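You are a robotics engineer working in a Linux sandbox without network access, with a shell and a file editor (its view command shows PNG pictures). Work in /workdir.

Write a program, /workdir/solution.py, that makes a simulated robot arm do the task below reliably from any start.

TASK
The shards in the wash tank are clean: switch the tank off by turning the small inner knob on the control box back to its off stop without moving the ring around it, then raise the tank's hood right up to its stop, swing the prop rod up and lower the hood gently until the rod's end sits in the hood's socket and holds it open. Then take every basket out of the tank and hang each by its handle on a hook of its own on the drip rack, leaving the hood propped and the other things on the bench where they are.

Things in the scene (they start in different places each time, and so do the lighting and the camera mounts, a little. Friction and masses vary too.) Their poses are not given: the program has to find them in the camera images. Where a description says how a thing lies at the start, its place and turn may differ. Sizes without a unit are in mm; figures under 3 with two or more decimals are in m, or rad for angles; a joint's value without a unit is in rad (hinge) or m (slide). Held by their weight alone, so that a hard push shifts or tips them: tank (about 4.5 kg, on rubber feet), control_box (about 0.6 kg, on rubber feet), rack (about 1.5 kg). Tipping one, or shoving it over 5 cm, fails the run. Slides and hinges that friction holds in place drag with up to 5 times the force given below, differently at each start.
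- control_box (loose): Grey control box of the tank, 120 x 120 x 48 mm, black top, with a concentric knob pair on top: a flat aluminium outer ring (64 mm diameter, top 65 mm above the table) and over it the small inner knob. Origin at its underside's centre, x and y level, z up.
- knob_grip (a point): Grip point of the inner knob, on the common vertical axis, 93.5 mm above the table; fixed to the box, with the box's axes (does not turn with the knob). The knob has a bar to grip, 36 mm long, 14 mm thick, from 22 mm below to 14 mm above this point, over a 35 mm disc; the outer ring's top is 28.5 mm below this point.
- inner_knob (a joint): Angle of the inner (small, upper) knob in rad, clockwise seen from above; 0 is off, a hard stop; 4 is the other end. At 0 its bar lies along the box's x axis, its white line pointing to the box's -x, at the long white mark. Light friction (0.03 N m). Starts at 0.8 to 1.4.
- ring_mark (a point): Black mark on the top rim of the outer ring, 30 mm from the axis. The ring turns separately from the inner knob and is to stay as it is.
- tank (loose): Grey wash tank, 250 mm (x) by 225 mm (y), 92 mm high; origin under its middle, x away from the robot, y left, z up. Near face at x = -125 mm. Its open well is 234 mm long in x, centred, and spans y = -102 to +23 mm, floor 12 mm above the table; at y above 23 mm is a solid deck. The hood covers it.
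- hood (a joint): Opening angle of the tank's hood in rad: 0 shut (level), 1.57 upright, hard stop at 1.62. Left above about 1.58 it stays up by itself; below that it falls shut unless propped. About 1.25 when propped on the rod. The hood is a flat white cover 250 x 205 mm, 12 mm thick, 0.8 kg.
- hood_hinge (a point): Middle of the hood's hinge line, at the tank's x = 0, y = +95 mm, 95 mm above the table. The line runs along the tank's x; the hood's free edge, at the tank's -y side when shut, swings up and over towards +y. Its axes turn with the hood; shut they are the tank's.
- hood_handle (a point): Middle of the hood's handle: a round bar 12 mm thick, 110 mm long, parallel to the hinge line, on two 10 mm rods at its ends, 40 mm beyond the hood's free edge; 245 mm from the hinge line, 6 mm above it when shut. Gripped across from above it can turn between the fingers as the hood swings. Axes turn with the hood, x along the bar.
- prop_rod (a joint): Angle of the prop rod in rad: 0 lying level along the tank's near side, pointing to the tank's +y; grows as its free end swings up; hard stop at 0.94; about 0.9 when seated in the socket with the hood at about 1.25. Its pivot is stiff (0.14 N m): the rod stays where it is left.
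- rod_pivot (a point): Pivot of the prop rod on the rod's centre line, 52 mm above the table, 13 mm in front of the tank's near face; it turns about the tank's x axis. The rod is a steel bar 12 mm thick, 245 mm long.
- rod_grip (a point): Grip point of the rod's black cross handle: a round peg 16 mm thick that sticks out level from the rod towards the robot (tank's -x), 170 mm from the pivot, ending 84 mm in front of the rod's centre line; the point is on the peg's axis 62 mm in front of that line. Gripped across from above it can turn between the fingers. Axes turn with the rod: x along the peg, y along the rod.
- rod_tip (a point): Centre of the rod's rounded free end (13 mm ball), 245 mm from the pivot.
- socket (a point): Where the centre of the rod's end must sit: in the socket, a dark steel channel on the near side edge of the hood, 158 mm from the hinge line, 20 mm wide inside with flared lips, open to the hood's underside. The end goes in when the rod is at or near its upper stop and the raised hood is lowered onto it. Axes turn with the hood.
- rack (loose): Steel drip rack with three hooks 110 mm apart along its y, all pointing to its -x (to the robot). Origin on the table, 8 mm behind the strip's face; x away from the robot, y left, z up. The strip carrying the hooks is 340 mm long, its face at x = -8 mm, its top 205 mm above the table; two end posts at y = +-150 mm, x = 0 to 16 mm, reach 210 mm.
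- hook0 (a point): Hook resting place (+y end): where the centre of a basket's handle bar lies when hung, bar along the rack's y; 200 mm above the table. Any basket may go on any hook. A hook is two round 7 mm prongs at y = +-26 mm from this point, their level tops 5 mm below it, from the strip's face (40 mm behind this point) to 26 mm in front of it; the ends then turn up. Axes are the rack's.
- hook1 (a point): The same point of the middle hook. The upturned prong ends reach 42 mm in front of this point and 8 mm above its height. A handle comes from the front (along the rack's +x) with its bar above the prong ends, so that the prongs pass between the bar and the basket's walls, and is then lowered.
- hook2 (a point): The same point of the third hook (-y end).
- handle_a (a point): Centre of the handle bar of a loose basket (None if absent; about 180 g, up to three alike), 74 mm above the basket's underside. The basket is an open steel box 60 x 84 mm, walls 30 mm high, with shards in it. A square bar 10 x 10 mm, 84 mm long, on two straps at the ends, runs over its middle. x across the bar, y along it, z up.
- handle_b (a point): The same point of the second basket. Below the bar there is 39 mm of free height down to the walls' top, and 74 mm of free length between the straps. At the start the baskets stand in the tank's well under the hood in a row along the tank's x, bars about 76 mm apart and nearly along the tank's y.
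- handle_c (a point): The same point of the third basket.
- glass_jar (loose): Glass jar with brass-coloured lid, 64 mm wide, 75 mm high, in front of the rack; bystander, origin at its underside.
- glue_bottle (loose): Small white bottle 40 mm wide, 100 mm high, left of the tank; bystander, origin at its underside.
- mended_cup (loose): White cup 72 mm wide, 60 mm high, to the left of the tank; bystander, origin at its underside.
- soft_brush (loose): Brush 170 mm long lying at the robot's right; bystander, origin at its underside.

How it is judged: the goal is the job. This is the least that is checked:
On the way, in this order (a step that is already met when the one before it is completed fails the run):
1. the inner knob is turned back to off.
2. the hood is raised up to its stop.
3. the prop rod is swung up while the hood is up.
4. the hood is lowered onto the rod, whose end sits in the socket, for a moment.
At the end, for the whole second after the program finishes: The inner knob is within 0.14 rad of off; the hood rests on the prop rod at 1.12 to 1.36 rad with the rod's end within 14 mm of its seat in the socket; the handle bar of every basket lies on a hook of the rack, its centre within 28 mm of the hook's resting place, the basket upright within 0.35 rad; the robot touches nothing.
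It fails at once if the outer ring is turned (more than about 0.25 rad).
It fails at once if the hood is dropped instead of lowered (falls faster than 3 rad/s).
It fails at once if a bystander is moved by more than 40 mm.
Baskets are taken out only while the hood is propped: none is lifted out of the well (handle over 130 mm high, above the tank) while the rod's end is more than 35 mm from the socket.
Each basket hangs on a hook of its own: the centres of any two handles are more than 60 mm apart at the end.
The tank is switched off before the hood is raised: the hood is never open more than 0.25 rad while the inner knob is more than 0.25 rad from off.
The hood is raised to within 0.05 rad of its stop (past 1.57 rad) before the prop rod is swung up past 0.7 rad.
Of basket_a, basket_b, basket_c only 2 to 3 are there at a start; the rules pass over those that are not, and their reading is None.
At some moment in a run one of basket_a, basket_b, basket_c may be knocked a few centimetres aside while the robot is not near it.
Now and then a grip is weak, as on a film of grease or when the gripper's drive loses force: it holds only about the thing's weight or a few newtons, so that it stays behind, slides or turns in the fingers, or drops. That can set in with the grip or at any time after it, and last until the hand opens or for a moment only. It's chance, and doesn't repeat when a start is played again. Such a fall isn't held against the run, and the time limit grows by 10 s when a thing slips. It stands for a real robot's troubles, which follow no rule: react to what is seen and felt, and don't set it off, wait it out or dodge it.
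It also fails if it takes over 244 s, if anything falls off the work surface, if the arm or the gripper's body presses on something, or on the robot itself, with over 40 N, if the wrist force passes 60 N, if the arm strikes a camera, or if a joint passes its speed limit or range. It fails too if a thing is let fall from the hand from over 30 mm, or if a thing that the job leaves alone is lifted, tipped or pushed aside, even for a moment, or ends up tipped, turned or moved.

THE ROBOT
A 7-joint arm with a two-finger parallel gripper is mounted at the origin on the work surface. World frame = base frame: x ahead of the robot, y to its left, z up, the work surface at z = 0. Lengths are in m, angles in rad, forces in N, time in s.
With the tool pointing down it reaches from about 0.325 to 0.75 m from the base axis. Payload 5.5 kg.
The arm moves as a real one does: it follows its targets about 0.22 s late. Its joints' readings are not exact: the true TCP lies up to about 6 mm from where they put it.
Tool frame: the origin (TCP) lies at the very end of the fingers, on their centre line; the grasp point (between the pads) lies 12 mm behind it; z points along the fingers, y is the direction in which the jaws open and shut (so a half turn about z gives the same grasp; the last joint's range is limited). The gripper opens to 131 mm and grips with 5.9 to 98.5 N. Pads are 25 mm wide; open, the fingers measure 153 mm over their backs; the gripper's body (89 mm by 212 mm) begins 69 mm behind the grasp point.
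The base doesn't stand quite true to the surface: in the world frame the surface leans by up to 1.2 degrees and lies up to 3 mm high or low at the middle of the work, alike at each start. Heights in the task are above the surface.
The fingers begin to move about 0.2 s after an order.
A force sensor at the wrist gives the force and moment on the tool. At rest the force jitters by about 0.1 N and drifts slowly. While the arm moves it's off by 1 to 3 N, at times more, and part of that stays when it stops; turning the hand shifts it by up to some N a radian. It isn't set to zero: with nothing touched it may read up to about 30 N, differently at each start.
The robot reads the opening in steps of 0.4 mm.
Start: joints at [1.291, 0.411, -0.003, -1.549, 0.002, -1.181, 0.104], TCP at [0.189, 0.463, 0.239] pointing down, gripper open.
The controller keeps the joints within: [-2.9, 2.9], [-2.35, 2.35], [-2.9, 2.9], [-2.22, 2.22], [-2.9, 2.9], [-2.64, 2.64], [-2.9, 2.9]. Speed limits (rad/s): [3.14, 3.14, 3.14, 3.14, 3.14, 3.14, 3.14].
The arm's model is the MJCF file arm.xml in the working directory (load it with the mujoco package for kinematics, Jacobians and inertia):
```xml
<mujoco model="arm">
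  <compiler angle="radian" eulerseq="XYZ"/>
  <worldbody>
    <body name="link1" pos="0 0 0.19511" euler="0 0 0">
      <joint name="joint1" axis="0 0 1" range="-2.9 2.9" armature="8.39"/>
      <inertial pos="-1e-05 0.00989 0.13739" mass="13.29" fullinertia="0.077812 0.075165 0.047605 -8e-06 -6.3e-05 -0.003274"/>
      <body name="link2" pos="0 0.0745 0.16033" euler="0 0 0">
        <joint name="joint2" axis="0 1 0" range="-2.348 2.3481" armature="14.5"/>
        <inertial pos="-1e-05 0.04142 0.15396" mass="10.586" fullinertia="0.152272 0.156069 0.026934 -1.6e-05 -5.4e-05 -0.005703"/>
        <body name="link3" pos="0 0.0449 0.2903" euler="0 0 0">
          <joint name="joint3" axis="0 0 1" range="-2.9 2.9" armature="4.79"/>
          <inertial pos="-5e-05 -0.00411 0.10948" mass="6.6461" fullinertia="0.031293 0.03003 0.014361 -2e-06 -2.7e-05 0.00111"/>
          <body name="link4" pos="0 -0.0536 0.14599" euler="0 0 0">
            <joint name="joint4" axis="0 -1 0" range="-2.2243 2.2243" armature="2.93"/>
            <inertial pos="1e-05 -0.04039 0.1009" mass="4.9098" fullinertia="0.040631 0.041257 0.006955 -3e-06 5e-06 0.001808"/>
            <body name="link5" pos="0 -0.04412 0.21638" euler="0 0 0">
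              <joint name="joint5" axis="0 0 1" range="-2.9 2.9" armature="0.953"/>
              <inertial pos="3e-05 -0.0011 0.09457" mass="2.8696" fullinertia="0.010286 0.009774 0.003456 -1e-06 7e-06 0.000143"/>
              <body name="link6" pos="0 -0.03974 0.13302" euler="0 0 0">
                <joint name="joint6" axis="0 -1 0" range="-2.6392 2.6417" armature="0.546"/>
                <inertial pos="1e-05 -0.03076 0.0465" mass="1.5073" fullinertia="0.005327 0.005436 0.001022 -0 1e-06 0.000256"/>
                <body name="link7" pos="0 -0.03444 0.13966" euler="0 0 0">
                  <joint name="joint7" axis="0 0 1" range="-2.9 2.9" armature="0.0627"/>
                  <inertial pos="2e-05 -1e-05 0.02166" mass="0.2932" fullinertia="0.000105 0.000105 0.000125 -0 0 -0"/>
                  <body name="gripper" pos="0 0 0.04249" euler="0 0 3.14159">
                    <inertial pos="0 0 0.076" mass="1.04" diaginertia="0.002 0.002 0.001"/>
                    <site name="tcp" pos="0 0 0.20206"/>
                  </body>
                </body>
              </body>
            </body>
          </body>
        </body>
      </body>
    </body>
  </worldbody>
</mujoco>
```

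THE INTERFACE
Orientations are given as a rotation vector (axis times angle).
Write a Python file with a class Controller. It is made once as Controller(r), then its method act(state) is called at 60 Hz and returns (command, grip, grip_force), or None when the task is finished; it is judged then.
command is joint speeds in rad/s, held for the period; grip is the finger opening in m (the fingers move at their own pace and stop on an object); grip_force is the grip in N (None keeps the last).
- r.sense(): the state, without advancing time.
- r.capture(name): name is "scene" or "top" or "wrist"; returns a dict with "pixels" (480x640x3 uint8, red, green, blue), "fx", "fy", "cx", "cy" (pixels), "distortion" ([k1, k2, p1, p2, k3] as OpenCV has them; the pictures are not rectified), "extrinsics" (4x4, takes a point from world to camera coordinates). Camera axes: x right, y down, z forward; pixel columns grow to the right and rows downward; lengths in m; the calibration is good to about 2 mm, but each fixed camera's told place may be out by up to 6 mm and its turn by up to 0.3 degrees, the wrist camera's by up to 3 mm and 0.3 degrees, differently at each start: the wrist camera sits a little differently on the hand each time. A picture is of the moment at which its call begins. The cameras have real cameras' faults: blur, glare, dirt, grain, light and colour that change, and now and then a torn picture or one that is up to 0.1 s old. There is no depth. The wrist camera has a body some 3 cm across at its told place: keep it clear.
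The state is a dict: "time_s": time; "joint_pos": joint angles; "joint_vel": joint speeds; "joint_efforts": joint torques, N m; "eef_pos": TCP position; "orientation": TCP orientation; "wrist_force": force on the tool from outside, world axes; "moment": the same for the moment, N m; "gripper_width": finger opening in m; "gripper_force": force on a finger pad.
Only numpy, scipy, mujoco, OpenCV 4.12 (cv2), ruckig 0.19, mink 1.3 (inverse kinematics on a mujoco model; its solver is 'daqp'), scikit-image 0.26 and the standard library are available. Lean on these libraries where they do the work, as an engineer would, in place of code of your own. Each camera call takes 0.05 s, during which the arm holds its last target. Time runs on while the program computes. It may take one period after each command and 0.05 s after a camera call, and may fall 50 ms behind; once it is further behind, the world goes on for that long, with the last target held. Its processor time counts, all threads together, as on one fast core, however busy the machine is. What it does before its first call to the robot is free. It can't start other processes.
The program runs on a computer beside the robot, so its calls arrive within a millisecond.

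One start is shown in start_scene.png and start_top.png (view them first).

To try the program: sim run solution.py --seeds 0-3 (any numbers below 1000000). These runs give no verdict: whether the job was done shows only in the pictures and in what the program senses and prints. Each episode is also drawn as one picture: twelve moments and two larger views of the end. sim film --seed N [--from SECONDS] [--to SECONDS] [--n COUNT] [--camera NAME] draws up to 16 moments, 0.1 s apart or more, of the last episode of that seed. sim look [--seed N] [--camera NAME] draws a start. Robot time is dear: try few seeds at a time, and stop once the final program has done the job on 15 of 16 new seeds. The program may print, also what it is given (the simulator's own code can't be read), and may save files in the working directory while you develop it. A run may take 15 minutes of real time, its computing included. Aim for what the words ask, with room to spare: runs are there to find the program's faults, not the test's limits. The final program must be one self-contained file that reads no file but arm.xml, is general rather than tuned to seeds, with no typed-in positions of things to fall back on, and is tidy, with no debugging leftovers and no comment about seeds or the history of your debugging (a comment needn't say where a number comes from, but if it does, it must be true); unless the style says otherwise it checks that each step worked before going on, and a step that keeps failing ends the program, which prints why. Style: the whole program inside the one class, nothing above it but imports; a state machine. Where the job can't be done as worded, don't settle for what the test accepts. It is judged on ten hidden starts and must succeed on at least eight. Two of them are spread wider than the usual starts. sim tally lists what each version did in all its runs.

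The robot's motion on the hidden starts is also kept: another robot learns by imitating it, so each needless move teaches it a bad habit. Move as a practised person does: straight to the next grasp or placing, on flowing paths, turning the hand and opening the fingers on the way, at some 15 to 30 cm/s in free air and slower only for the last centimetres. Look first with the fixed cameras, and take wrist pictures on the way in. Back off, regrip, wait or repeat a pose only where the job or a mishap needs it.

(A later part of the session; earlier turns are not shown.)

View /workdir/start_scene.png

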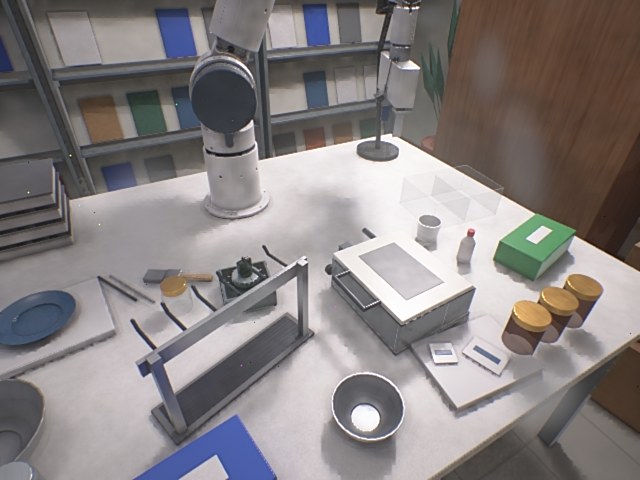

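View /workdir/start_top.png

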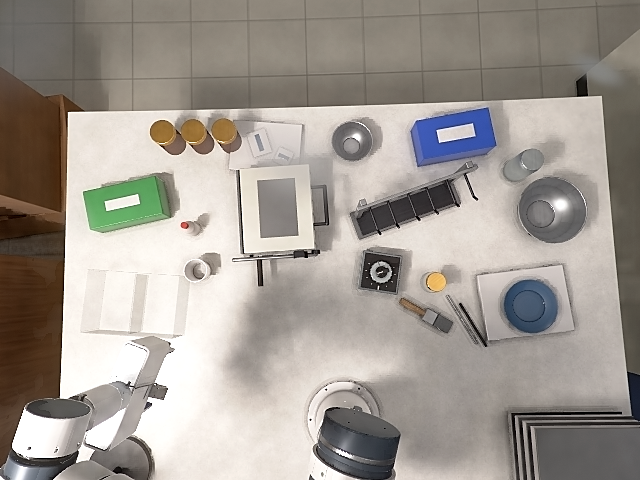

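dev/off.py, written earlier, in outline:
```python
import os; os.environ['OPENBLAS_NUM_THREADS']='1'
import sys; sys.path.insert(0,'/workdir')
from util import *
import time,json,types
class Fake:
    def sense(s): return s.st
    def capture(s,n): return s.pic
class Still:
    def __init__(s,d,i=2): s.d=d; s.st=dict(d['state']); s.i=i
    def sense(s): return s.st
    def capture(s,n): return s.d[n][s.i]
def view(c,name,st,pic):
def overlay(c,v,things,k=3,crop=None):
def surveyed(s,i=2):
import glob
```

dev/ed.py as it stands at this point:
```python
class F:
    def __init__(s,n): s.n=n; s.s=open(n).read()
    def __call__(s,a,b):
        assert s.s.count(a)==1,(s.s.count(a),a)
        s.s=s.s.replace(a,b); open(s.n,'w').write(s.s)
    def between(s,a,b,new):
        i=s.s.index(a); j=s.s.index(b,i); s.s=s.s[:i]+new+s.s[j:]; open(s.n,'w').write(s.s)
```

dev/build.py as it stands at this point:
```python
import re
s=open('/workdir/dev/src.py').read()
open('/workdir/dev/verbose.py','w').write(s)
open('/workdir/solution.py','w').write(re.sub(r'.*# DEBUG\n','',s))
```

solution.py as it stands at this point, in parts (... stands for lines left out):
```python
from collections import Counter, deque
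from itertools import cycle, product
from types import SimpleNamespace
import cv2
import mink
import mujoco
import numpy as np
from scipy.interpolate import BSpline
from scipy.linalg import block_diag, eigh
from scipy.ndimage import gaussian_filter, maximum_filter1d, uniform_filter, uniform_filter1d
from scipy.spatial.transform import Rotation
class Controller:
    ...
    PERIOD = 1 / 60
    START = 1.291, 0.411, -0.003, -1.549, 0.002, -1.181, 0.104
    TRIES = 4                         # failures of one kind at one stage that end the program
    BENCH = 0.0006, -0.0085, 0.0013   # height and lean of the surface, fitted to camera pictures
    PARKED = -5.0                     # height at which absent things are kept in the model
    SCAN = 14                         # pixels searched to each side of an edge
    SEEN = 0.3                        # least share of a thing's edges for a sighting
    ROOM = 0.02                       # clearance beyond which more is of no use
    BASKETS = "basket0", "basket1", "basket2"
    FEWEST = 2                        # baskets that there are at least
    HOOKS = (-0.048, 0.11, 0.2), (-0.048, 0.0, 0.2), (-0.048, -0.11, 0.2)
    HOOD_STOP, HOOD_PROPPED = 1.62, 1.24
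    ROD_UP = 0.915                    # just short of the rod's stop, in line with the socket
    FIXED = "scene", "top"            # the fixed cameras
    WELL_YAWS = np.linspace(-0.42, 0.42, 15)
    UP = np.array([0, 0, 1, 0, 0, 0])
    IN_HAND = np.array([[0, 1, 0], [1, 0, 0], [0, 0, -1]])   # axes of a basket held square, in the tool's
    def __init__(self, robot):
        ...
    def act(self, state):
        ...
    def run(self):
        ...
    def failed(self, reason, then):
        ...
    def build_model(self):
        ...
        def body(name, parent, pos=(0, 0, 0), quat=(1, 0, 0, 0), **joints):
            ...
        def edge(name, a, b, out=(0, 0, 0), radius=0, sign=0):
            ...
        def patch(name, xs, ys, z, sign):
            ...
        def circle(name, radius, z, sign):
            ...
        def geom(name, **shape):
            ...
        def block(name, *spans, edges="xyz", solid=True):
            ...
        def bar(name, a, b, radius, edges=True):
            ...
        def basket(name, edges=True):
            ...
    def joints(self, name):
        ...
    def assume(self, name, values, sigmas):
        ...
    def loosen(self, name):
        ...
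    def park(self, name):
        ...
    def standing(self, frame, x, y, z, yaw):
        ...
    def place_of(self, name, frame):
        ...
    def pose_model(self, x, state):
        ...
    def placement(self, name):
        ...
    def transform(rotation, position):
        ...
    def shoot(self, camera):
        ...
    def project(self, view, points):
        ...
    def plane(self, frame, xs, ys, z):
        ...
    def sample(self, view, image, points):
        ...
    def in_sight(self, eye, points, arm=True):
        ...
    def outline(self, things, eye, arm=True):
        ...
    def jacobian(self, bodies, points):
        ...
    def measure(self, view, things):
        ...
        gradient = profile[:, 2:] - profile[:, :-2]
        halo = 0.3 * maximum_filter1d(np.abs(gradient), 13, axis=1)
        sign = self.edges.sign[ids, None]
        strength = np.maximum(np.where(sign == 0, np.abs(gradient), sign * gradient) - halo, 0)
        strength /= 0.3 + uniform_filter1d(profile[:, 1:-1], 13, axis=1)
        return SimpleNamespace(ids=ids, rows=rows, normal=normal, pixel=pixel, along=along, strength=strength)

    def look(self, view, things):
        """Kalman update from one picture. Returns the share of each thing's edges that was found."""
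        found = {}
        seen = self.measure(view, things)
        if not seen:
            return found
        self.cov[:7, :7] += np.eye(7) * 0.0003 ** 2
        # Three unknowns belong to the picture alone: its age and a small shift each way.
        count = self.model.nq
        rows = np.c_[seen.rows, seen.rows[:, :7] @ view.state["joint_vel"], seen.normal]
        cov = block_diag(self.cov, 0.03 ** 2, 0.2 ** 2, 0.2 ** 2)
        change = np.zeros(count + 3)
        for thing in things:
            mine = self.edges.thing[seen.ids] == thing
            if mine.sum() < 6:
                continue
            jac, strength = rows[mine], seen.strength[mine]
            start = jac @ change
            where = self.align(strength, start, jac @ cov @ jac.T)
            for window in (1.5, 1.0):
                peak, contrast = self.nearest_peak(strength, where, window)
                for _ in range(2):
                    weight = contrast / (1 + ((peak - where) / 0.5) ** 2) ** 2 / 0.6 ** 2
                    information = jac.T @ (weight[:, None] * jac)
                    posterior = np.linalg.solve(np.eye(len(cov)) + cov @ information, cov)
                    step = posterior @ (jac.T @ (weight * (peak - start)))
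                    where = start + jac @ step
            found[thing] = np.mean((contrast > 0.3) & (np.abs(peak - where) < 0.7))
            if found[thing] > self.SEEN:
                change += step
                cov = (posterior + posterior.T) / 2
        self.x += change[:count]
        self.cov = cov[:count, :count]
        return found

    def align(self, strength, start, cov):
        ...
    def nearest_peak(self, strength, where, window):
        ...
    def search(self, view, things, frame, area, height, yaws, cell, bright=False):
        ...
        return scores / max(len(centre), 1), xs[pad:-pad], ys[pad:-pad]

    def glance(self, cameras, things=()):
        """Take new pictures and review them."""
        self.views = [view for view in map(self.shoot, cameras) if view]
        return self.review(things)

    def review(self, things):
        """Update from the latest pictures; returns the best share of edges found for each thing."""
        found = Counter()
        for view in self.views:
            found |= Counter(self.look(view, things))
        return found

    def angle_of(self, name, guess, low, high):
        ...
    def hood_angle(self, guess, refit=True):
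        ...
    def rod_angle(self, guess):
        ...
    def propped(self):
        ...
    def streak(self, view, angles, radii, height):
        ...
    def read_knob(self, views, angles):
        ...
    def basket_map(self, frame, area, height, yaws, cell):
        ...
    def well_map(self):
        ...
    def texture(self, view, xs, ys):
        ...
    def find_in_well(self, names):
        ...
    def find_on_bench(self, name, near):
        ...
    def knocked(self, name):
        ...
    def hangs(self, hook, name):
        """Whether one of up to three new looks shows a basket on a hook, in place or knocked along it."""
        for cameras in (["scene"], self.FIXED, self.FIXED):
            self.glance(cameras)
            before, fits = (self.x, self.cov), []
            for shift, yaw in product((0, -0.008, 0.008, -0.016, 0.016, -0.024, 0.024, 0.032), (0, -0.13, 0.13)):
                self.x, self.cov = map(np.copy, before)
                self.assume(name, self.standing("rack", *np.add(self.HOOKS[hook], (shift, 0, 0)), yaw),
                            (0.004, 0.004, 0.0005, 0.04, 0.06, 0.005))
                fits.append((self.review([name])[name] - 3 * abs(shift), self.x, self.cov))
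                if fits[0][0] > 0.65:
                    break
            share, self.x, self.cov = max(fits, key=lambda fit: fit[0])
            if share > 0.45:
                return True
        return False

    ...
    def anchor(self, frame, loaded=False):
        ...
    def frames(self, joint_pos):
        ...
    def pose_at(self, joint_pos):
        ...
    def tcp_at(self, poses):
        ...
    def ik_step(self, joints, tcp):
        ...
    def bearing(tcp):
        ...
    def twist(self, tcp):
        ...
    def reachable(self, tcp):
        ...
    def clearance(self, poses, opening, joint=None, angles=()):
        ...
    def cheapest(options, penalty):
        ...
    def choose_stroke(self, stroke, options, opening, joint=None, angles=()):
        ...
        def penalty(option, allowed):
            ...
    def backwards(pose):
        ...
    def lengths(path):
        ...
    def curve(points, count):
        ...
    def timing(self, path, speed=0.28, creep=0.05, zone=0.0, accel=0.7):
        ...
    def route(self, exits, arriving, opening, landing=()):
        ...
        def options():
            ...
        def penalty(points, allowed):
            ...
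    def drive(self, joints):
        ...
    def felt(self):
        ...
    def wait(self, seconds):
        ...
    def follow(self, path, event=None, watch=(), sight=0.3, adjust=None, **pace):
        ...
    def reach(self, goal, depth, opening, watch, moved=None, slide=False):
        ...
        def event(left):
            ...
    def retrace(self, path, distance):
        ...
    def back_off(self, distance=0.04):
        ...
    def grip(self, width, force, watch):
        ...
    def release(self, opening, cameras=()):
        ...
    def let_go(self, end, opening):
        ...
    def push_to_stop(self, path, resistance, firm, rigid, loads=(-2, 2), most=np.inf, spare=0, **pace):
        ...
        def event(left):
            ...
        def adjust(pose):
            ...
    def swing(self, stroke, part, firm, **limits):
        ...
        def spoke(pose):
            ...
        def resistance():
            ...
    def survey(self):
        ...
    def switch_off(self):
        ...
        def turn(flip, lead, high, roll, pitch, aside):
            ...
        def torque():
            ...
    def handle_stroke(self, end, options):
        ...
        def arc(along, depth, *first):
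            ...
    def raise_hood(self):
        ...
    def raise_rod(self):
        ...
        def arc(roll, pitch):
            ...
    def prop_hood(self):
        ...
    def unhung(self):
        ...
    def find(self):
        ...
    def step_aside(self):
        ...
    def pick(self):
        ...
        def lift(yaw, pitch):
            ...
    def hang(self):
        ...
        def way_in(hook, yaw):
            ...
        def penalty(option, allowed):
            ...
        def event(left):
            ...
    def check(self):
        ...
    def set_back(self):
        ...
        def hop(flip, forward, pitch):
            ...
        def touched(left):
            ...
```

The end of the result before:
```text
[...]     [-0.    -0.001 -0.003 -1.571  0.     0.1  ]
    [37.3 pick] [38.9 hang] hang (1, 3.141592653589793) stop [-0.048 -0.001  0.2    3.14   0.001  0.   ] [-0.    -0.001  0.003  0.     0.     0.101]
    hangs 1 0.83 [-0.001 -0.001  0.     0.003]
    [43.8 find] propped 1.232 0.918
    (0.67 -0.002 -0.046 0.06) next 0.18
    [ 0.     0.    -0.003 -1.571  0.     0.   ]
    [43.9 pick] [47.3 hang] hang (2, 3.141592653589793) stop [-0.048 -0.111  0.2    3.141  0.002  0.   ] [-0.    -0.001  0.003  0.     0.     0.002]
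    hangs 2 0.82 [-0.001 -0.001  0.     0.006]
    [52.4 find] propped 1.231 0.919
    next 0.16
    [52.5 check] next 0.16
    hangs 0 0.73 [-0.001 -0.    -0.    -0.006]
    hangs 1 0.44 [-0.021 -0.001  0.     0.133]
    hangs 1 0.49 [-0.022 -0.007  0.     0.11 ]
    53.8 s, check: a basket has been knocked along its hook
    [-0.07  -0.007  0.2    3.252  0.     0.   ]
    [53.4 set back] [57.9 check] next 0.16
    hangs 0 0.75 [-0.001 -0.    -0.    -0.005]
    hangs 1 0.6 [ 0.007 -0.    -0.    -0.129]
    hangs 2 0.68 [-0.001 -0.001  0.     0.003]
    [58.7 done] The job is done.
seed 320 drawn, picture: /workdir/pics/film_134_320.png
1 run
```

```bash
cd /workdir/dev && cat > t47.py <<'E'
from off import *
c=Controller(Fake()); s,hook=320,1
A,P=readrun(s); c.state=A[0][1]; ims=[]
K=[k for k,p in enumerate(P) if p[6]=='check' and p[1]=='top']
for k in (K[0],K[-1]):
  c.x=P[k+1][4].copy(); c.cov=P[k+1][5].astype(float); V=[view(c,p[1],p[2],p[3]) for p in P[k-1:k+1]]; x,cov=c.x.copy(),c.cov.copy()
  n=[n for n in c.BASKETS if np.linalg.norm(c.place_of(n,'rack')[:3]-c.HOOKS[hook])<.04][0]
  for v in V:
    o=''
    for yaw in(0,-.13,.13):
      for sh in np.arange(-.024,.017,.008):
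        c.x,c.cov=x.copy(),cov.copy(); c.assume(n,c.standing('rack',*np.add(c.HOOKS[hook],(sh,0,0)),yaw),(0.004,0.004,0.0005,0.04,0.06,0.005))
        m=c.measure(v,[n]); f=c.look(v,[n]).get(n,0); d=c.place_of(n,'rack')-(*c.HOOKS[hook],0); o+=' |%.2f n%d %3.0f %3.0f %5.2f'%(f,len(m.ids) if m else 0,d[0]*1e3,d[1]*1e3,d[3])
      o+='\n'
    print(v.camera); print(o)
    c.x,c.cov=x.copy(),cov.copy(); c.assume(n,c.standing('rack',*np.add(c.HOOKS[hook],(-.016 if k==K[0] else 0,0,0)),0),(0.004,0.004,0.0005,0.04,0.06,0.005)); c.look(v,[n])
    c.pose_model(c.x,v.state); u=c.project(v,(c.placement('rack')@[-.04,0,.17,1])[None,:3])[0].astype(int)
    ims.append(overlay(c,v,[n],k=6,crop=(u[0]-70,u[1]-45,u[0]+70,u[1]+45)))
save('dev/o.png',np.vstack([np.hstack(ims[:2]),np.hstack(ims[2:])]))
E
python t47.py
```

View /workdir/dev/o.png

```text
scene
 |0.46 n37 -21  -2 -0.01 |0.50 n36 -20   0 -0.00 |0.31 n45 -13  -6 -0.00 |0.39 n51  -6  -7 -0.00 |0.25 n56   8   0  0.00 |0.21 n53  16  -0  0.00
 |0.36 n33 -18  -0 -0.15 |0.44 n36 -17  -4 -0.13 |0.24 n42  -8  -0 -0.13 |0.32 n50   2  -4 -0.11 |0.21 n53   8   0 -0.13 |0.20 n51  16  -0 -0.13
 |0.56 n34 -23  -7  0.12 |0.49 n37 -21  -1  0.13 |0.28 n43  -8  -0  0.13 |0.30 n50   0   0  0.13 |0.33 n54  10   5  0.13 |0.23 n52  16  -0  0.13

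top
 |0.54 n26 -20  -1  0.01 |0.66 n29 -19  -6  0.01 |0.67 n30 -17  -6  0.02 |0.41 n34   3   0 -0.00 |0.32 n37   7  -1 -0.00 |0.39 n33  11  -5  0.02
 |0.46 n28 -23  -7 -0.12 |0.52 n29 -20   4 -0.11 |0.52 n31 -20  -6 -0.09 |0.34 n35  -1  -5 -0.12 |0.45 n38   6 -11 -0.11 |0.36 n33   7  -6 -0.10
 |0.41 n27 -20   1  0.11 |0.47 n30 -18   1  0.11 |0.55 n29 -14   2  0.14 |0.47 n34   5  -1  0.12 |0.49 n37   6  -3  0.12 |0.36 n36  11  -3  0.13

scene
 |0.43 n37 -18   5  0.01 |0.33 n36 -10  -1  0.00 |0.44 n45   0   0 -0.02 |0.35 n51   7  11  0.02 |0.36 n56   6  -4 -0.00 |0.36 n53  13  -0  0.01
 |0.31 n32 -18   0 -0.12 |0.31 n36 -15   8 -0.12 |0.43 n42   1  -2 -0.13 |0.60 n50   7  -0 -0.13 |0.62 n53   8  -2 -0.12 |0.53 n51   8  -1 -0.12
 |0.29 n34 -24  -0  0.13 |0.35 n37 -13   2  0.12 |0.35 n43  -5  -2  0.14 |0.34 n50  -0   0  0.13 |0.35 n54   8   7  0.14 |0.38 n52  10  -4  0.14

top
 |0.00 n0 -24  -0  0.00 |0.00 n0 -16  -0  0.00 |0.00 n0  -8  -0  0.00 |0.00 n0  -0   0  0.00 |0.00 n0   8   0  0.00 |0.00 n0  16   0  0.00
 |0.00 n0 -24  -0 -0.13 |0.00 n0 -16  -0 -0.13 |0.00 n0  -8  -0 -0.13 |0.00 n0  -0   0 -0.13 |0.00 n0   8   0 -0.13 |0.00 n0  16   0 -0.13
 |0.00 n0 -24  -0  0.13 |0.00 n0 -16  -0  0.13 |0.00 n0  -8  -0  0.13 |0.00 n0  -0   0  0.13 |0.00 n0   8   0  0.13 |0.00 n0  16   0  0.13
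```

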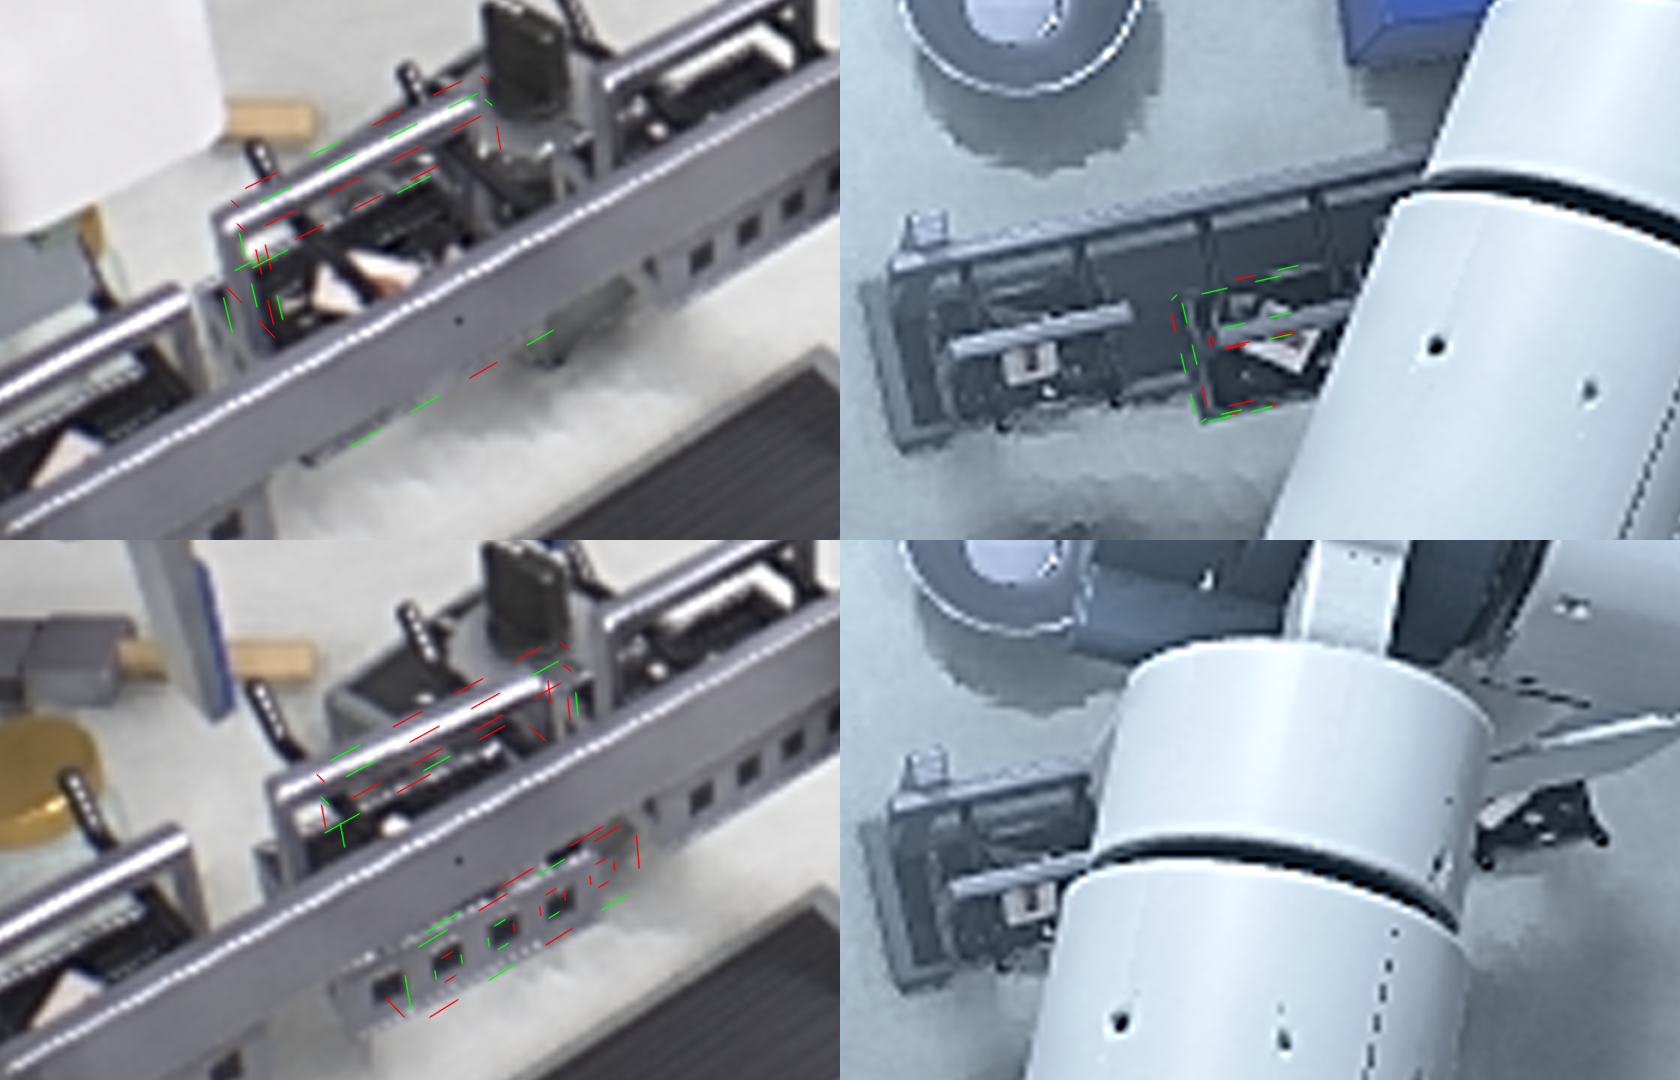

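```bash
cd /workdir/dev && python - <<'E'
from ed import F
f=F('src.py')
f('''        for cameras in (["scene"], self.FIXED, self.FIXED):
            self.glance(cameras)
''','''        for _ in range(3):
            self.glance(["top", "scene"])
''')
f('''                fits.append((self.review([name])[name] - 3 * abs(shift), self.x, self.cov))
''','''                shares = [share for view in self.views for share in self.look(view, [name]).values()]
                fits.append((np.mean(shares or 0) - 3 * abs(shift), self.x, self.cov))
''')
f('''            if np.linalg.norm(self.place_of(name, "rack")[:3] - self.HOOKS[hook]) > 0.018:
''','''            # The prongs' upturned ends keep a basket near enough; towards the strip it can go too far.
            if not -0.025 < self.place_of(name, "rack")[0] - self.HOOKS[hook][0] < 0.018:
''')
E
cat > t48.py <<'E'
from off import *
import io,contextlib
c=Controller(Fake())
for s in sorted(os.listdir('dev/runs')):
  if not s.isdigit(): continue
  A,P=readrun(s); c.state=A[0][1]; last=-9
  for k,(p,q) in enumerate(zip(P[:-1],P[1:])):
    if (p[1],q[1])!=('scene','top') or p[6] not in('find','check') or p[4].shape!=c.x.shape or p[2]['time_s']<last+.7: continue
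    last=p[2]['time_s']; c.x=p[4].copy(); c.cov=p[5].astype(float); V=[view(c,u[1],u[2],u[3]) for u in (q,p)]
    near=lambda n,hook: np.linalg.norm(c.place_of(n,'rack')[:3]-c.HOOKS[hook])<.04
    names=[next((n for n in c.BASKETS if near(n,h)),None) for h in range(3)]; free=[n for n in c.BASKETS if n not in names]
    if not any(names): continue
    def gl(*a):
        if gl.n: raise StopIteration
        gl.n=1; c.views=V
    c.glance=gl; o=''
    for hook,n in enumerate(names):
        gl.n=0; b=io.StringIO()
        with contextlib.redirect_stdout(b):
            try: c.hangs(hook,n or free[0])
            except StopIteration: pass
        d=c.place_of(n or free[0],'rack')-(*c.HOOKS[hook],0)
        o+=' | %s %4s'%('hung' if n else 'free',b.getvalue().split()[2])+(' %3.0f %3.0f %5.2f'%(d[0]*1e3,d[1]*1e3,d[3]) if n else ' '*14)
        if not n: c.park(free[0])
    print('%4s %.0f %-5s'%(s,last,p[6]),o)
E
python t48.py
```

```text
   1 42 check  | hung  0.5  -1  -4 -0.02 | hung 0.66  -9  -1  0.01 | free 0.22              
 100 32 find   | hung 0.74  -1  -1 -0.03 | free 0.41               | free 0.45              
 100 39 find   | hung 0.72   1   0 -0.01 | hung 0.73  -0  -3 -0.00 | free 0.37              
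 101 31 find   | hung 0.64  -0  -2 -0.02 | free 0.38               | free 0.24              
 101 39 find   | hung 0.61   1  -2 -0.02 | hung 0.68  -0  -2  0.03 | free 0.27              
 101 47 find   | hung  0.6   1  -2 -0.02 | hung 0.59   0  -2  0.01 | hung  0.7  -0  -1 -0.00
 102 33 find   | hung 0.73  -1  -0  0.00 | free 0.21               | free 0.26              
 102 43 find   | hung 0.68  -0  -0  0.00 | hung 0.79  -1  -1  0.01 | free 0.25              
 103 33 find   | hung 0.69   0   1 -0.01 | free  0.3               | free 0.34              
 103 40 find   | hung 0.67   0   1 -0.01 | hung 0.97  -2  -1 -0.01 | free  0.2              
 103 48 find   | hung 0.67   0   1 -0.01 | hung 0.63  -1  -2  0.01 | hung 0.93  -2  -1 -0.01
 104 37 find   | hung 0.78  -1  -0 -0.01 | free 0.16               | free 0.21              
 104 40 find   | hung 0.55   9   0 -0.01 | free  0.2               | free 0.21              
 104 41 find   | hung 0.55   9   0 -0.01 | free 0.19               | free  0.2              
 104 48 find   | hung 0.78  -1  -0 -0.01 | hung 0.79  -2  -2  0.00 | free 0.27              
  12 30 find   | hung 0.25   0  -0  0.00 | free 0.26               | free 0.22              
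  12 34 find   | hung 0.26  -2  -2  0.00 | free 0.33               | free 0.26              
  15 32 find   | hung  0.7   1  -3  0.00 | free  0.3               | free 0.21              
  15 40 find   | hung 0.67   1  -2  0.00 | hung 0.74  -1  -2  0.00 | free 0.24              
   2 32 find   | hung 0.79   1  -1 -0.00 | free 0.68               | free 0.46              
   2 40 find   | hung 0.75   1  -1  0.00 | hung 0.67   0  -1  0.00 | free 0.43              
   2 49 find   | hung  0.7   1  -1 -0.00 | hung 0.74   0  -1  0.00 | hung 0.64  -1  -2  0.01
  20 34 find   | hung  0.7   0  -1  0.00 | free 0.25               | free 0.26              
  20 42 find   | hung  0.7   0  -1 -0.00 | hung 0.87   0  -0  0.00 | free 0.23              
 209 37 find   | hung 0.75   1  -1 -0.01 | free 0.59               | free 0.15              
 209 45 find   | hung 0.63   1  -2 -0.00 | hung 0.73  -1  -2  0.00 | free 0.11              
  22 33 find   | hung 0.68   1  -0 -0.01 | free 0.43               | free 0.32              
  22 40 find   | hung 0.72   1   1 -0.01 | hung 0.86  -1  -1  0.00 | free 0.39              
  22 41 find   | hung 0.69   1   1 -0.01 | hung 0.77  -0  -1  0.00 | free  0.3              
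  22 42 find   | hung  0.7   1   1 -0.01 | hung 0.81  -0  -1  0.00 | free  0.3              
  22 43 find   | hung 0.71   1   1 -0.01 | hung 0.81   1  -1 -0.00 | free  0.3              
 246 33 find   | hung 0.66  -1  -2  0.00 | free 0.57               | free 0.44              
 246 40 find   | hung 0.72   1   0 -0.01 | hung 0.63  -0  -2 -0.00 | free 0.29              
   3 30 find   | hung 0.27 -16   3  0.02 | free 0.25               | free 0.23              
   3 34 find   | hung 0.31   4   1 -0.00 | free 0.45               | free  0.3              
 309 32 find   | hung 0.82   0  -2  0.00 | free  0.3               | free 0.23              
 309 34 find   | hung 0.63  -1   0  0.01 | free 0.25               | free  0.2              
 309 42 find   | hung 0.71  -0  -2 -0.01 | hung 0.89   1   0 -0.00 | free 0.29              
 309 43 check  | hung 0.74  -1  -2  0.01 | hung 0.79   1   0 -0.00 | free  0.3              
 311 31 find   | hung 0.61  -1  -2 -0.06 | free 0.21               | free 0.28              
 311 39 find   | hung 0.63  -3  -5 -0.12 | hung 0.55  -1   1 -0.03 | free 0.53              
 311 40 check  | hung 0.63  -3  -5 -0.11 | hung 0.67   1  -1  0.01 | free 0.19              
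 315 42 find   | hung 0.61  -1  -1  0.00 | free 0.37               | free 0.33              
 315 50 find   | hung 0.66  -1  -1  0.00 | hung 0.69  -1  -2  0.00 | free 0.43              
 315 60 find   | hung  0.6  -0  -1  0.00 | hung 0.65  29  -6 -0.00 | hung  0.7   1  -3 -0.00
 315 60 check  | hung 0.63  -0  -1  0.00 | hung 0.62  30  -6 -0.01 | hung  0.7   1  -3  0.00
 315 66 check  | hung 0.59  -0  -1  0.01 | hung  0.8  -2  -1  0.02 | hung 0.75  -2  -2  0.01
 320 33 find   | hung 0.67   1  -0 -0.01 | free 0.29               | free 0.21              
 320 37 find   | hung 0.64   2  -0 -0.00 | free 0.26               | free 0.18              
 320 44 find   | hung 0.63   1  -0  0.00 | hung 0.86  -1  -2  0.01 | free 0.17              
 320 52 find   | hung 0.62   1   1  0.01 | hung 0.48 -17  -6  0.03 | hung 0.89  -1  -1  0.00
 320 53 check  | hung 0.62   2  -0 -0.00 | hung  0.5 -17  -7  0.02 | hung 0.75  -1  -1  0.00
 320 59 check  | hung 0.66   2  -0 -0.00 | hung  0.6   7  -0 -0.13 | hung 0.62  -1  -1  0.01
   8 30 find   | hung 0.21 -24  -0  0.13 | free 0.34               | free 0.21              
   8 34 find   | hung  0.3  -2   1 -0.01 | free  0.4               | free 0.31              
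   8 40 find   | hung 0.77   0  -2  0.01 | free 0.31               | free 0.22              
   8 46 find   | hung 0.71   1  -2  0.00 | hung  0.3 -12   2  0.01 | free 0.33              
   8 48 find   | hung 0.65  -0  -3 -0.01 | free 0.32               | free 0.19              
   8 51 find   | hung 0.69   0  -1  0.00 | free 0.32               | free 0.19              
   8 53 find   | hung 0.73   1  -2  0.01 | free 0.29               | free 0.21
```

```bash
cd /workdir/dev && cat > t49.py <<'E'
from off import *
from itertools import product
c=Controller(Fake()); R=[]
for s in sorted(os.listdir('dev/runs')):
  if not s.isdigit() or s in('1','3','8','12'): continue
  A,P=readrun(s); c.state=A[0][1]; last=-9
  for k,(p,q) in enumerate(zip(P[:-1],P[1:])):
    if (p[1],q[1])!=('scene','top') or p[6] not in('find','check') or p[4].shape!=c.x.shape or p[2]['time_s']<last+.7: continue
    last=p[2]['time_s']; c.x=p[4].copy(); c.cov=p[5].astype(float); V=[view(c,u[1],u[2],u[3]) for u in (q,p)]; x,cov=c.x.copy(),c.cov.copy()
    near=lambda n,hook: np.linalg.norm(c.place_of(n,'rack')[:3]-c.HOOKS[hook])<.04
    names=[next((n for n in c.BASKETS if near(n,h)),None) for h in range(3)]; free=[n for n in c.BASKETS if n not in names]
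    if not any(names): continue
    for hook,n in enumerate(names):
        name=n or free[0]; H=[]
        for shift,yaw in product((0,-0.008,0.008,-0.016,0.016,-0.024,0.024,0.032),(0,-0.13,0.13)):
            h=[shift,yaw]
            for order in (V,V[1:]):
                c.x,c.cov=x.copy(),cov.copy(); c.assume(name,c.standing('rack',*np.add(c.HOOKS[hook],(shift,0,0)),yaw),(0.004,0.004,0.0005,0.04,0.06,0.005))
                for v in order:
                    m=c.measure(v,[name]); h+=[len(m.ids) if m else 0,c.look(v,[name]).get(name,0)]
                h+=list((c.place_of(name,'rack')-(*c.HOOKS[hook],0))[[0,1,3]])
            H.append(h)
        R.append((s,last,hook,bool(n),np.array(H)))
pickle.dump(R,open('dev/hooks.pkl','wb'))
E
python t49.py; cat > t50.py <<'E'
import pickle,numpy as np
np.set_printoptions(precision=3,suppress=True,linewidth=200)
R=pickle.load(open('hooks.pkl','rb'))
# cols: shift yaw nT sT nS sS x y yaw | nS sS x y yaw
def truth(s,t,h): return .031 if (s,h)==('315',1) and 55<t<62 else -.017 if (s,h)==('320',1) and 50<t<55 else .007 if (s,h)==('320',1) and t>55 else 0
for nm,f,col in [('scene',lambda H:H[:,10],11),('mean',lambda H:(H[:,3]*(H[:,2]>5)+H[:,5])/(1+(H[:,2]>5)),6),('pooled',lambda H:(H[:,2]*H[:,3]+H[:,4]*H[:,5])/(H[:,2]+H[:,4]+1e-9),6),
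   ('pooled+10',lambda H:(H[:,2]*H[:,3]+H[:,4]*H[:,5])/(H[:,2]+H[:,4]+10),6),('min',lambda H:np.where(H[:,2]>20,np.minimum(H[:,3],H[:,5]),H[:,5]),6),('scene after top',lambda H:H[:,5],6)]:
    T=[];E=[];W=[]
    for s,t,h,hung,H in R:
        sc=f(H)-3*np.abs(H[:,0]); i=sc.argmax(); tag='%s@%.0f/%d'%(s,t,h)
        (T if hung else E).append((round(sc[i],2),tag,int(H[i,2]),int(H[i,4])))
        if hung: W.append((round(abs(H[i,col]-truth(s,t,h))*1e3),tag))
    print(nm,'\n  true',[(float(a),*b) for a,*b in sorted(T)[:6]],'\n  empty',[(float(a),*b) for a,*b in sorted(E)[::-1][:6]],'\n  err',sorted(W)[::-1][:4])
E
python t50.py
```

```text
scene 
  true [(0.46, '320@52/1', 26, 20), (0.49, '320@53/1', 27, 36), (0.6, '320@59/1', 0, 50), (0.63, '309@34/0', 45, 50), (0.66, '315@60/0', 56, 46), (0.66, '320@59/2', 7, 44)] 
  empty [(0.71, '209@37/1', 0, 9), (0.68, '2@32/1', 0, 12), (0.53, '311@39/2', 0, 15), (0.51, '315@50/2', 0, 12), (0.5, '246@33/1', 0, 14), (0.43, '22@33/1', 0, 22)] 
  err [(6, '320@53/1'), (6, '320@52/1'), (3, '209@45/0'), (3, '102@43/1')]
mean 
  true [(0.49, '320@52/1', 27, 21), (0.5, '320@53/1', 30, 36), (0.54, '311@39/1', 37, 39), (0.55, '104@40/0', 50, 48), (0.55, '104@41/0', 50, 48), (0.59, '315@66/0', 54, 47)] 
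  empty [(0.71, '209@37/1', 0, 9), (0.68, '2@32/1', 0, 12), (0.53, '311@39/2', 0, 15), (0.51, '315@50/2', 0, 12), (0.5, '246@33/1', 0, 14), (0.46, '2@32/2', 6, 38)] 
  err [(9, '104@41/0'), (9, '104@40/0'), (3, '311@40/0'), (3, '311@39/0')]
pooled 
  true [(0.49, '320@53/1', 30, 36), (0.51, '320@52/1', 27, 21), (0.54, '311@39/1', 37, 39), (0.55, '104@40/0', 50, 48), (0.55, '104@41/0', 50, 48), (0.59, '315@66/0', 54, 47)] 
  empty [(0.71, '209@37/1', 0, 9), (0.68, '2@32/1', 0, 12), (0.53, '311@39/2', 0, 15), (0.51, '315@50/2', 0, 12), (0.5, '246@33/1', 0, 14), (0.43, '22@33/1', 0, 22)] 
  err [(9, '104@41/0'), (9, '104@40/0'), (3, '311@40/0'), (3, '311@39/0')]
pooled+10 
  true [(0.42, '320@52/1', 27, 21), (0.42, '320@53/1', 30, 36), (0.48, '311@39/1', 37, 39), (0.5, '104@40/0', 50, 48), (0.5, '104@41/0', 50, 48), (0.5, '320@59/1', 0, 50)] 
  empty [(0.36, '100@32/1', 0, 49), (0.34, '2@32/1', 0, 12), (0.33, '100@32/2', 0, 42), (0.3, '209@37/1', 0, 9), (0.29, '311@39/2', 0, 15), (0.28, '22@33/1', 0, 27)] 
  err [(9, '104@41/0'), (9, '104@40/0'), (3, '311@40/0'), (3, '311@39/0')]
min 
  true [(0.4, '320@52/1', 28, 26), (0.4, '320@53/1', 26, 36), (0.41, '311@39/1', 35, 44), (0.5, '104@41/0', 50, 48), (0.51, '101@47/0', 51, 51), (0.51, '315@42/0', 47, 31)] 
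  empty [(0.71, '209@37/1', 0, 9), (0.68, '2@32/1', 0, 12), (0.53, '311@39/2', 0, 15), (0.51, '315@50/2', 0, 12), (0.5, '246@33/1', 0, 14), (0.43, '22@33/1', 0, 22)] 
  err [(9, '104@41/0'), (4, '320@52/1'), (3, '320@53/1'), (3, '320@37/0')]
scene after top 
  true [(0.4, '320@52/1', 28, 26), (0.4, '320@53/1', 26, 36), (0.5, '104@41/0', 50, 48), (0.51, '101@47/0', 51, 51), (0.52, '101@47/1', 56, 55), (0.56, '104@40/0', 50, 50)] 
  empty [(0.71, '209@37/1', 0, 9), (0.68, '2@32/1', 0, 12), (0.53, '311@39/2', 0, 15), (0.51, '315@50/2', 0, 12), (0.5, '246@33/1', 0, 14), (0.43, '22@33/1', 0, 22)] 
  err [(9, '104@41/0'), (4, '320@52/1'), (3, '320@53/1'), (3, '311@40/0')]
```

```bash
cd /workdir/dev && cat >> t50.py <<'E'
print()
for k in (6,10,15):
  for nm in ('mean','max'):
    def f(H):
        a,b=H[:,2]*H[:,3]/(H[:,2]+k),H[:,4]*H[:,5]/(H[:,4]+k)
        return (a*(H[:,2]>5)+b)/(1+(H[:,2]>5)) if nm=='mean' else np.maximum(a,b)
    T=[];E=[];W=[]
    for s,t,h,hung,H in R:
        sc=f(H)-3*np.abs(H[:,0]); i=sc.argmax(); tag='%s@%.0f/%d'%(s,t,h)
        (T if hung else E).append((float(round(sc[i],2)),tag))
        if hung: W.append((round(abs(H[i,6]-truth(s,t,h))*1e3),tag))
    print(k,nm,'true',sorted(T)[:5],'\n   empty',sorted(E)[::-1][:5],'\n   err',sorted(W)[::-1][:3],np.median([t[0] for t in T]))
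E
python t50.py | tail -19
```

```text

6 mean true [(0.39, '320@52/1'), (0.42, '320@53/1'), (0.45, '320@59/2'), (0.46, '311@39/1'), (0.49, '104@40/0')] 
   empty [(0.43, '2@32/1'), (0.39, '209@37/1'), (0.38, '100@32/1'), (0.37, '100@32/2'), (0.36, '311@39/2')] 
   err [(9, '104@41/0'), (3, '311@40/0'), (3, '311@39/0')] 0.595
6 max true [(0.53, '320@53/1'), (0.54, '104@40/0'), (0.54, '104@41/0'), (0.54, '320@59/1'), (0.56, '320@52/1')] 
   empty [(0.43, '2@32/1'), (0.4, '246@33/2'), (0.39, '209@37/1'), (0.38, '100@32/1'), (0.37, '100@32/2')] 
   err [(9, '104@41/0'), (9, '104@40/0'), (3, '311@40/0')] 0.665
10 mean true [(0.34, '320@52/1'), (0.38, '320@53/1'), (0.4, '320@59/2'), (0.42, '311@39/1'), (0.44, '311@31/0')] 
   empty [(0.36, '100@32/1'), (0.34, '2@32/1'), (0.33, '100@32/2'), (0.3, '209@37/1'), (0.29, '311@39/2')] 
   err [(9, '104@41/0'), (3, '320@59/2'), (3, '311@40/0')] 0.54
10 max true [(0.48, '320@53/1'), (0.5, '104@40/0'), (0.5, '104@41/0'), (0.5, '320@52/1'), (0.5, '320@59/1')] 
   empty [(0.36, '100@32/1'), (0.34, '2@32/1'), (0.33, '100@32/2'), (0.32, '104@41/1'), (0.32, '104@40/1')] 
   err [(9, '104@41/0'), (9, '104@40/0'), (3, '311@40/0')] 0.61
15 mean true [(0.3, '320@52/1'), (0.34, '320@53/1'), (0.35, '320@59/2'), (0.38, '311@31/0'), (0.38, '311@39/1')] 
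   empty [(0.33, '100@32/1'), (0.3, '100@32/2'), (0.26, '2@32/1'), (0.25, '103@33/2'), (0.25, '101@31/1')] 
   err [(9, '104@41/0'), (4, '320@52/1'), (3, '320@59/2')] 0.49
15 max true [(0.42, '320@53/1'), (0.44, '320@52/1'), (0.46, '104@40/0'), (0.46, '104@41/0'), (0.46, '320@59/1')] 
   empty [(0.33, '100@32/1'), (0.3, '100@32/2'), (0.29, '104@41/1'), (0.29, '104@40/1'), (0.26, '311@31/2')] 
   err [(9, '104@41/0'), (9, '104@40/0'), (3, '311@40/0')] 0.56
```

```bash
cd /workdir/dev && python - <<'E'
from ed import F
f=F('src.py')
f('''    def look(self, view, things):
        """Kalman update from one picture. Returns the share of each thing's edges that was found."""
''','''    def look(self, view, things, doubt=0):
        """Kalman update from one picture. Returns the share of each thing's edges that was found.

        doubt is a number of pieces counted as missed, so that a mere glimpse proves little.
        """
''')
f("found[thing] = np.mean((contrast > 0.3) & (np.abs(peak - where) < 0.7))","found[thing] = np.sum((contrast > 0.3) & (np.abs(peak - where) < 0.7)) / (len(peak) + doubt)")
f("def review(self, things):","def review(self, things, doubt=0):")
f("found |= Counter(self.look(view, things))","found |= Counter(self.look(view, things, doubt))")
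f('''                shares = [share for view in self.views for share in self.look(view, [name]).values()]
                fits.append((np.mean(shares or 0) - 3 * abs(shift), self.x, self.cov))
                if fits[0][0] > 0.65:
''','''                fits.append((self.review([name], doubt=10)[name] - 3 * abs(shift), self.x, self.cov))
                if fits[0][0] > 0.56:
''')
f('''            if share > 0.45:
                return True''','''            if share > 0.42:
                return True''')
E
python t48.py | grep -v "^   1\|^   3\|^   8\|^  12" | cut -c1-100; cd ..; python dev/build.py; awk 'length>120' solution.py | wc -l; sed -n '/    def hangs/,/planning/p' solution.py
```

```text
 100 32 find   | hung 0.65  -1  -1 -0.03 | free 0.34               | free 0.35              
 100 39 find   | hung 0.65   0  -0 -0.02 | hung 0.61  -1  -3 -0.00 | free 0.28              
 101 31 find   | hung 0.64  -0  -2 -0.02 | free 0.28               | free 0.19              
 101 39 find   | hung 0.62   1  -2 -0.02 | hung 0.59  -0  -2  0.03 | free  0.2              
 101 47 find   | hung 0.57   1  -2 -0.02 | hung 0.58   0  -2  0.01 | hung 0.62  -0  -1 -0.00
 102 33 find   | hung 0.65  -1  -0  0.00 | free 0.18               | free 0.21              
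 102 43 find   | hung 0.57  -0  -0  0.00 | hung 0.71  -1  -1  0.01 | free  0.2              
 103 33 find   | hung 0.62   0   1 -0.01 | free 0.24               | free 0.27              
 103 40 find   | hung 0.63   0   1 -0.01 | hung 0.72  -2  -1 -0.01 | free 0.27              
 103 48 find   | hung 0.57   0   1 -0.01 | hung 0.59  -1  -2  0.01 | hung 0.68  -2  -1 -0.01
 104 37 find   | hung 0.68  -1  -0 -0.01 | free 0.13               | free 0.24              
 104 40 find   | hung  0.5   9   0 -0.01 | free 0.32               | free 0.23              
 104 41 find   | hung  0.5   9   0 -0.01 | free 0.32               | free  0.2              
 104 48 find   | hung 0.73  -1  -0 -0.01 | hung 0.64  -2  -2  0.00 | free 0.21              
  15 32 find   | hung 0.59   1  -3  0.00 | free 0.24               | free 0.23              
  15 40 find   | hung 0.59   1  -2  0.00 | hung  0.6  -1  -2  0.00 | free 0.26              
   2 32 find   | hung 0.66   1  -1 -0.00 | free 0.34               | free 0.21              
   2 40 find   | hung 0.63   1  -1  0.00 | hung 0.62   0  -1  0.00 | free 0.27              
   2 49 find   | hung  0.6   1  -1 -0.00 | hung 0.67   0  -1  0.00 | hung 0.61  -1  -2  0.01
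  20 34 find   | hung 0.69   0  -1  0.00 | free 0.18               | free  0.2              
  20 42 find   | hung 0.63   0  -1 -0.00 | hung 0.69   0  -0  0.00 | free  0.2              
 209 37 find   | hung 0.63   1  -1 -0.01 | free 0.24               | free 0.11              
 209 45 find   | hung 0.67   1  -2 -0.00 | hung 0.59  -1  -2  0.00 | free 0.09              
  22 33 find   | hung 0.56   1  -0 -0.04 | free 0.31               | free 0.24              
  22 40 find   | hung 0.61   1   1 -0.01 | hung 0.67  -1  -1  0.00 | free 0.24              
  22 41 find   | hung 0.58   1   1 -0.01 | hung 0.65  -0  -1  0.00 | free 0.22              
  22 42 find   | hung 0.61   1   1 -0.01 | hung 0.68  -0  -1  0.00 | free 0.22              
  22 43 find   | hung 0.59   1   1 -0.01 | hung 0.68   1  -1 -0.00 | free 0.22              
 246 33 find   | hung 0.57   1   0 -0.02 | free  0.3               | free 0.25              
 246 40 find   | hung 0.62   1   0 -0.01 | hung 0.57  -0  -2 -0.00 | free 0.22              
 309 32 find   | hung 0.65   0  -2  0.00 | free 0.25               | free  0.2              
 309 34 find   | hung 0.53  -1   0  0.01 | free 0.29               | free 0.22              
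 309 42 find   | hung  0.6  -0  -2 -0.01 | hung 0.73   1   0 -0.00 | free 0.22              
 309 43 check  | hung 0.59  -1  -2  0.01 | hung 0.73   1   0 -0.00 | free 0.34              
 311 31 find   | hung 0.63   1   6 -0.00 | free 0.14               | free 0.31              
 311 39 find   | hung 0.56  -3  -5 -0.12 | hung 0.53  -1   1 -0.03 | free 0.29              
 311 40 check  | hung 0.58  -3  -5 -0.11 | hung 0.65   1  -1  0.01 | free 0.14              
 315 42 find   | hung 0.55  -0  -1  0.03 | free 0.18               | free 0.26              
 315 50 find   | hung 0.64  -1  -1  0.00 | hung 0.67  -1  -2  0.00 | free 0.23              
 315 60 find   | hung 0.54  -0  -1  0.00 | hung  0.6  29  -6 -0.00 | hung 0.61   1  -3 -0.00
 315 60 check  | hung 0.57  -0  -1  0.00 | hung 0.59  30  -6 -0.01 | hung  0.6   1  -3  0.00
 315 66 check  | hung 0.53  -1  -2  0.01 | hung 0.63  -2  -1  0.01 | hung 0.63  -2  -2  0.01
 320 33 find   | hung 0.56   1  -0 -0.01 | free 0.24               | free 0.15              
 320 37 find   | hung  0.6   2  -0 -0.00 | free 0.24               | free  0.2              
 320 44 find   | hung 0.57   1  -0  0.00 | hung 0.67  -1  -2  0.01 | free 0.13              
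 320 52 find   | hung 0.62   1   1  0.01 | hung  0.5 -17  -6  0.03 | hung 0.66  -1  -1  0.00
 320 53 check  | hung  0.6   1   1  0.01 | hung 0.45 -17  -6  0.02 | hung 0.61  -1  -1  0.00
 320 59 check  | hung 0.59   2  -0 -0.00 | hung  0.5   7  -0 -0.13 | hung 0.54  -1  -1  0.00
0
    def hangs(self, hook, name):
        """Whether one of up to three new looks shows a basket on a hook, in place or knocked along it."""
        for _ in range(3):
            self.glance(["top", "scene"])
            before, fits = (self.x, self.cov), []
            for shift, yaw in product((0, -0.008, 0.008, -0.016, 0.016, -0.024, 0.024, 0.032), (0, -0.13, 0.13)):
                self.x, self.cov = map(np.copy, before)
                self.assume(name, self.standing("rack", *np.add(self.HOOKS[hook], (shift, 0, 0)), yaw),
                            (0.004, 0.004, 0.0005, 0.04, 0.06, 0.005))
                fits.append((self.review([name], doubt=10)[name] - 3 * abs(shift), self.x, self.cov))
                if fits[0][0] > 0.56:
                    break
            share, self.x, self.cov = max(fits, key=lambda fit: fit[0])
            if share > 0.42:
                return True
        return False

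    # ------------------------------------------------------------------ planning
```

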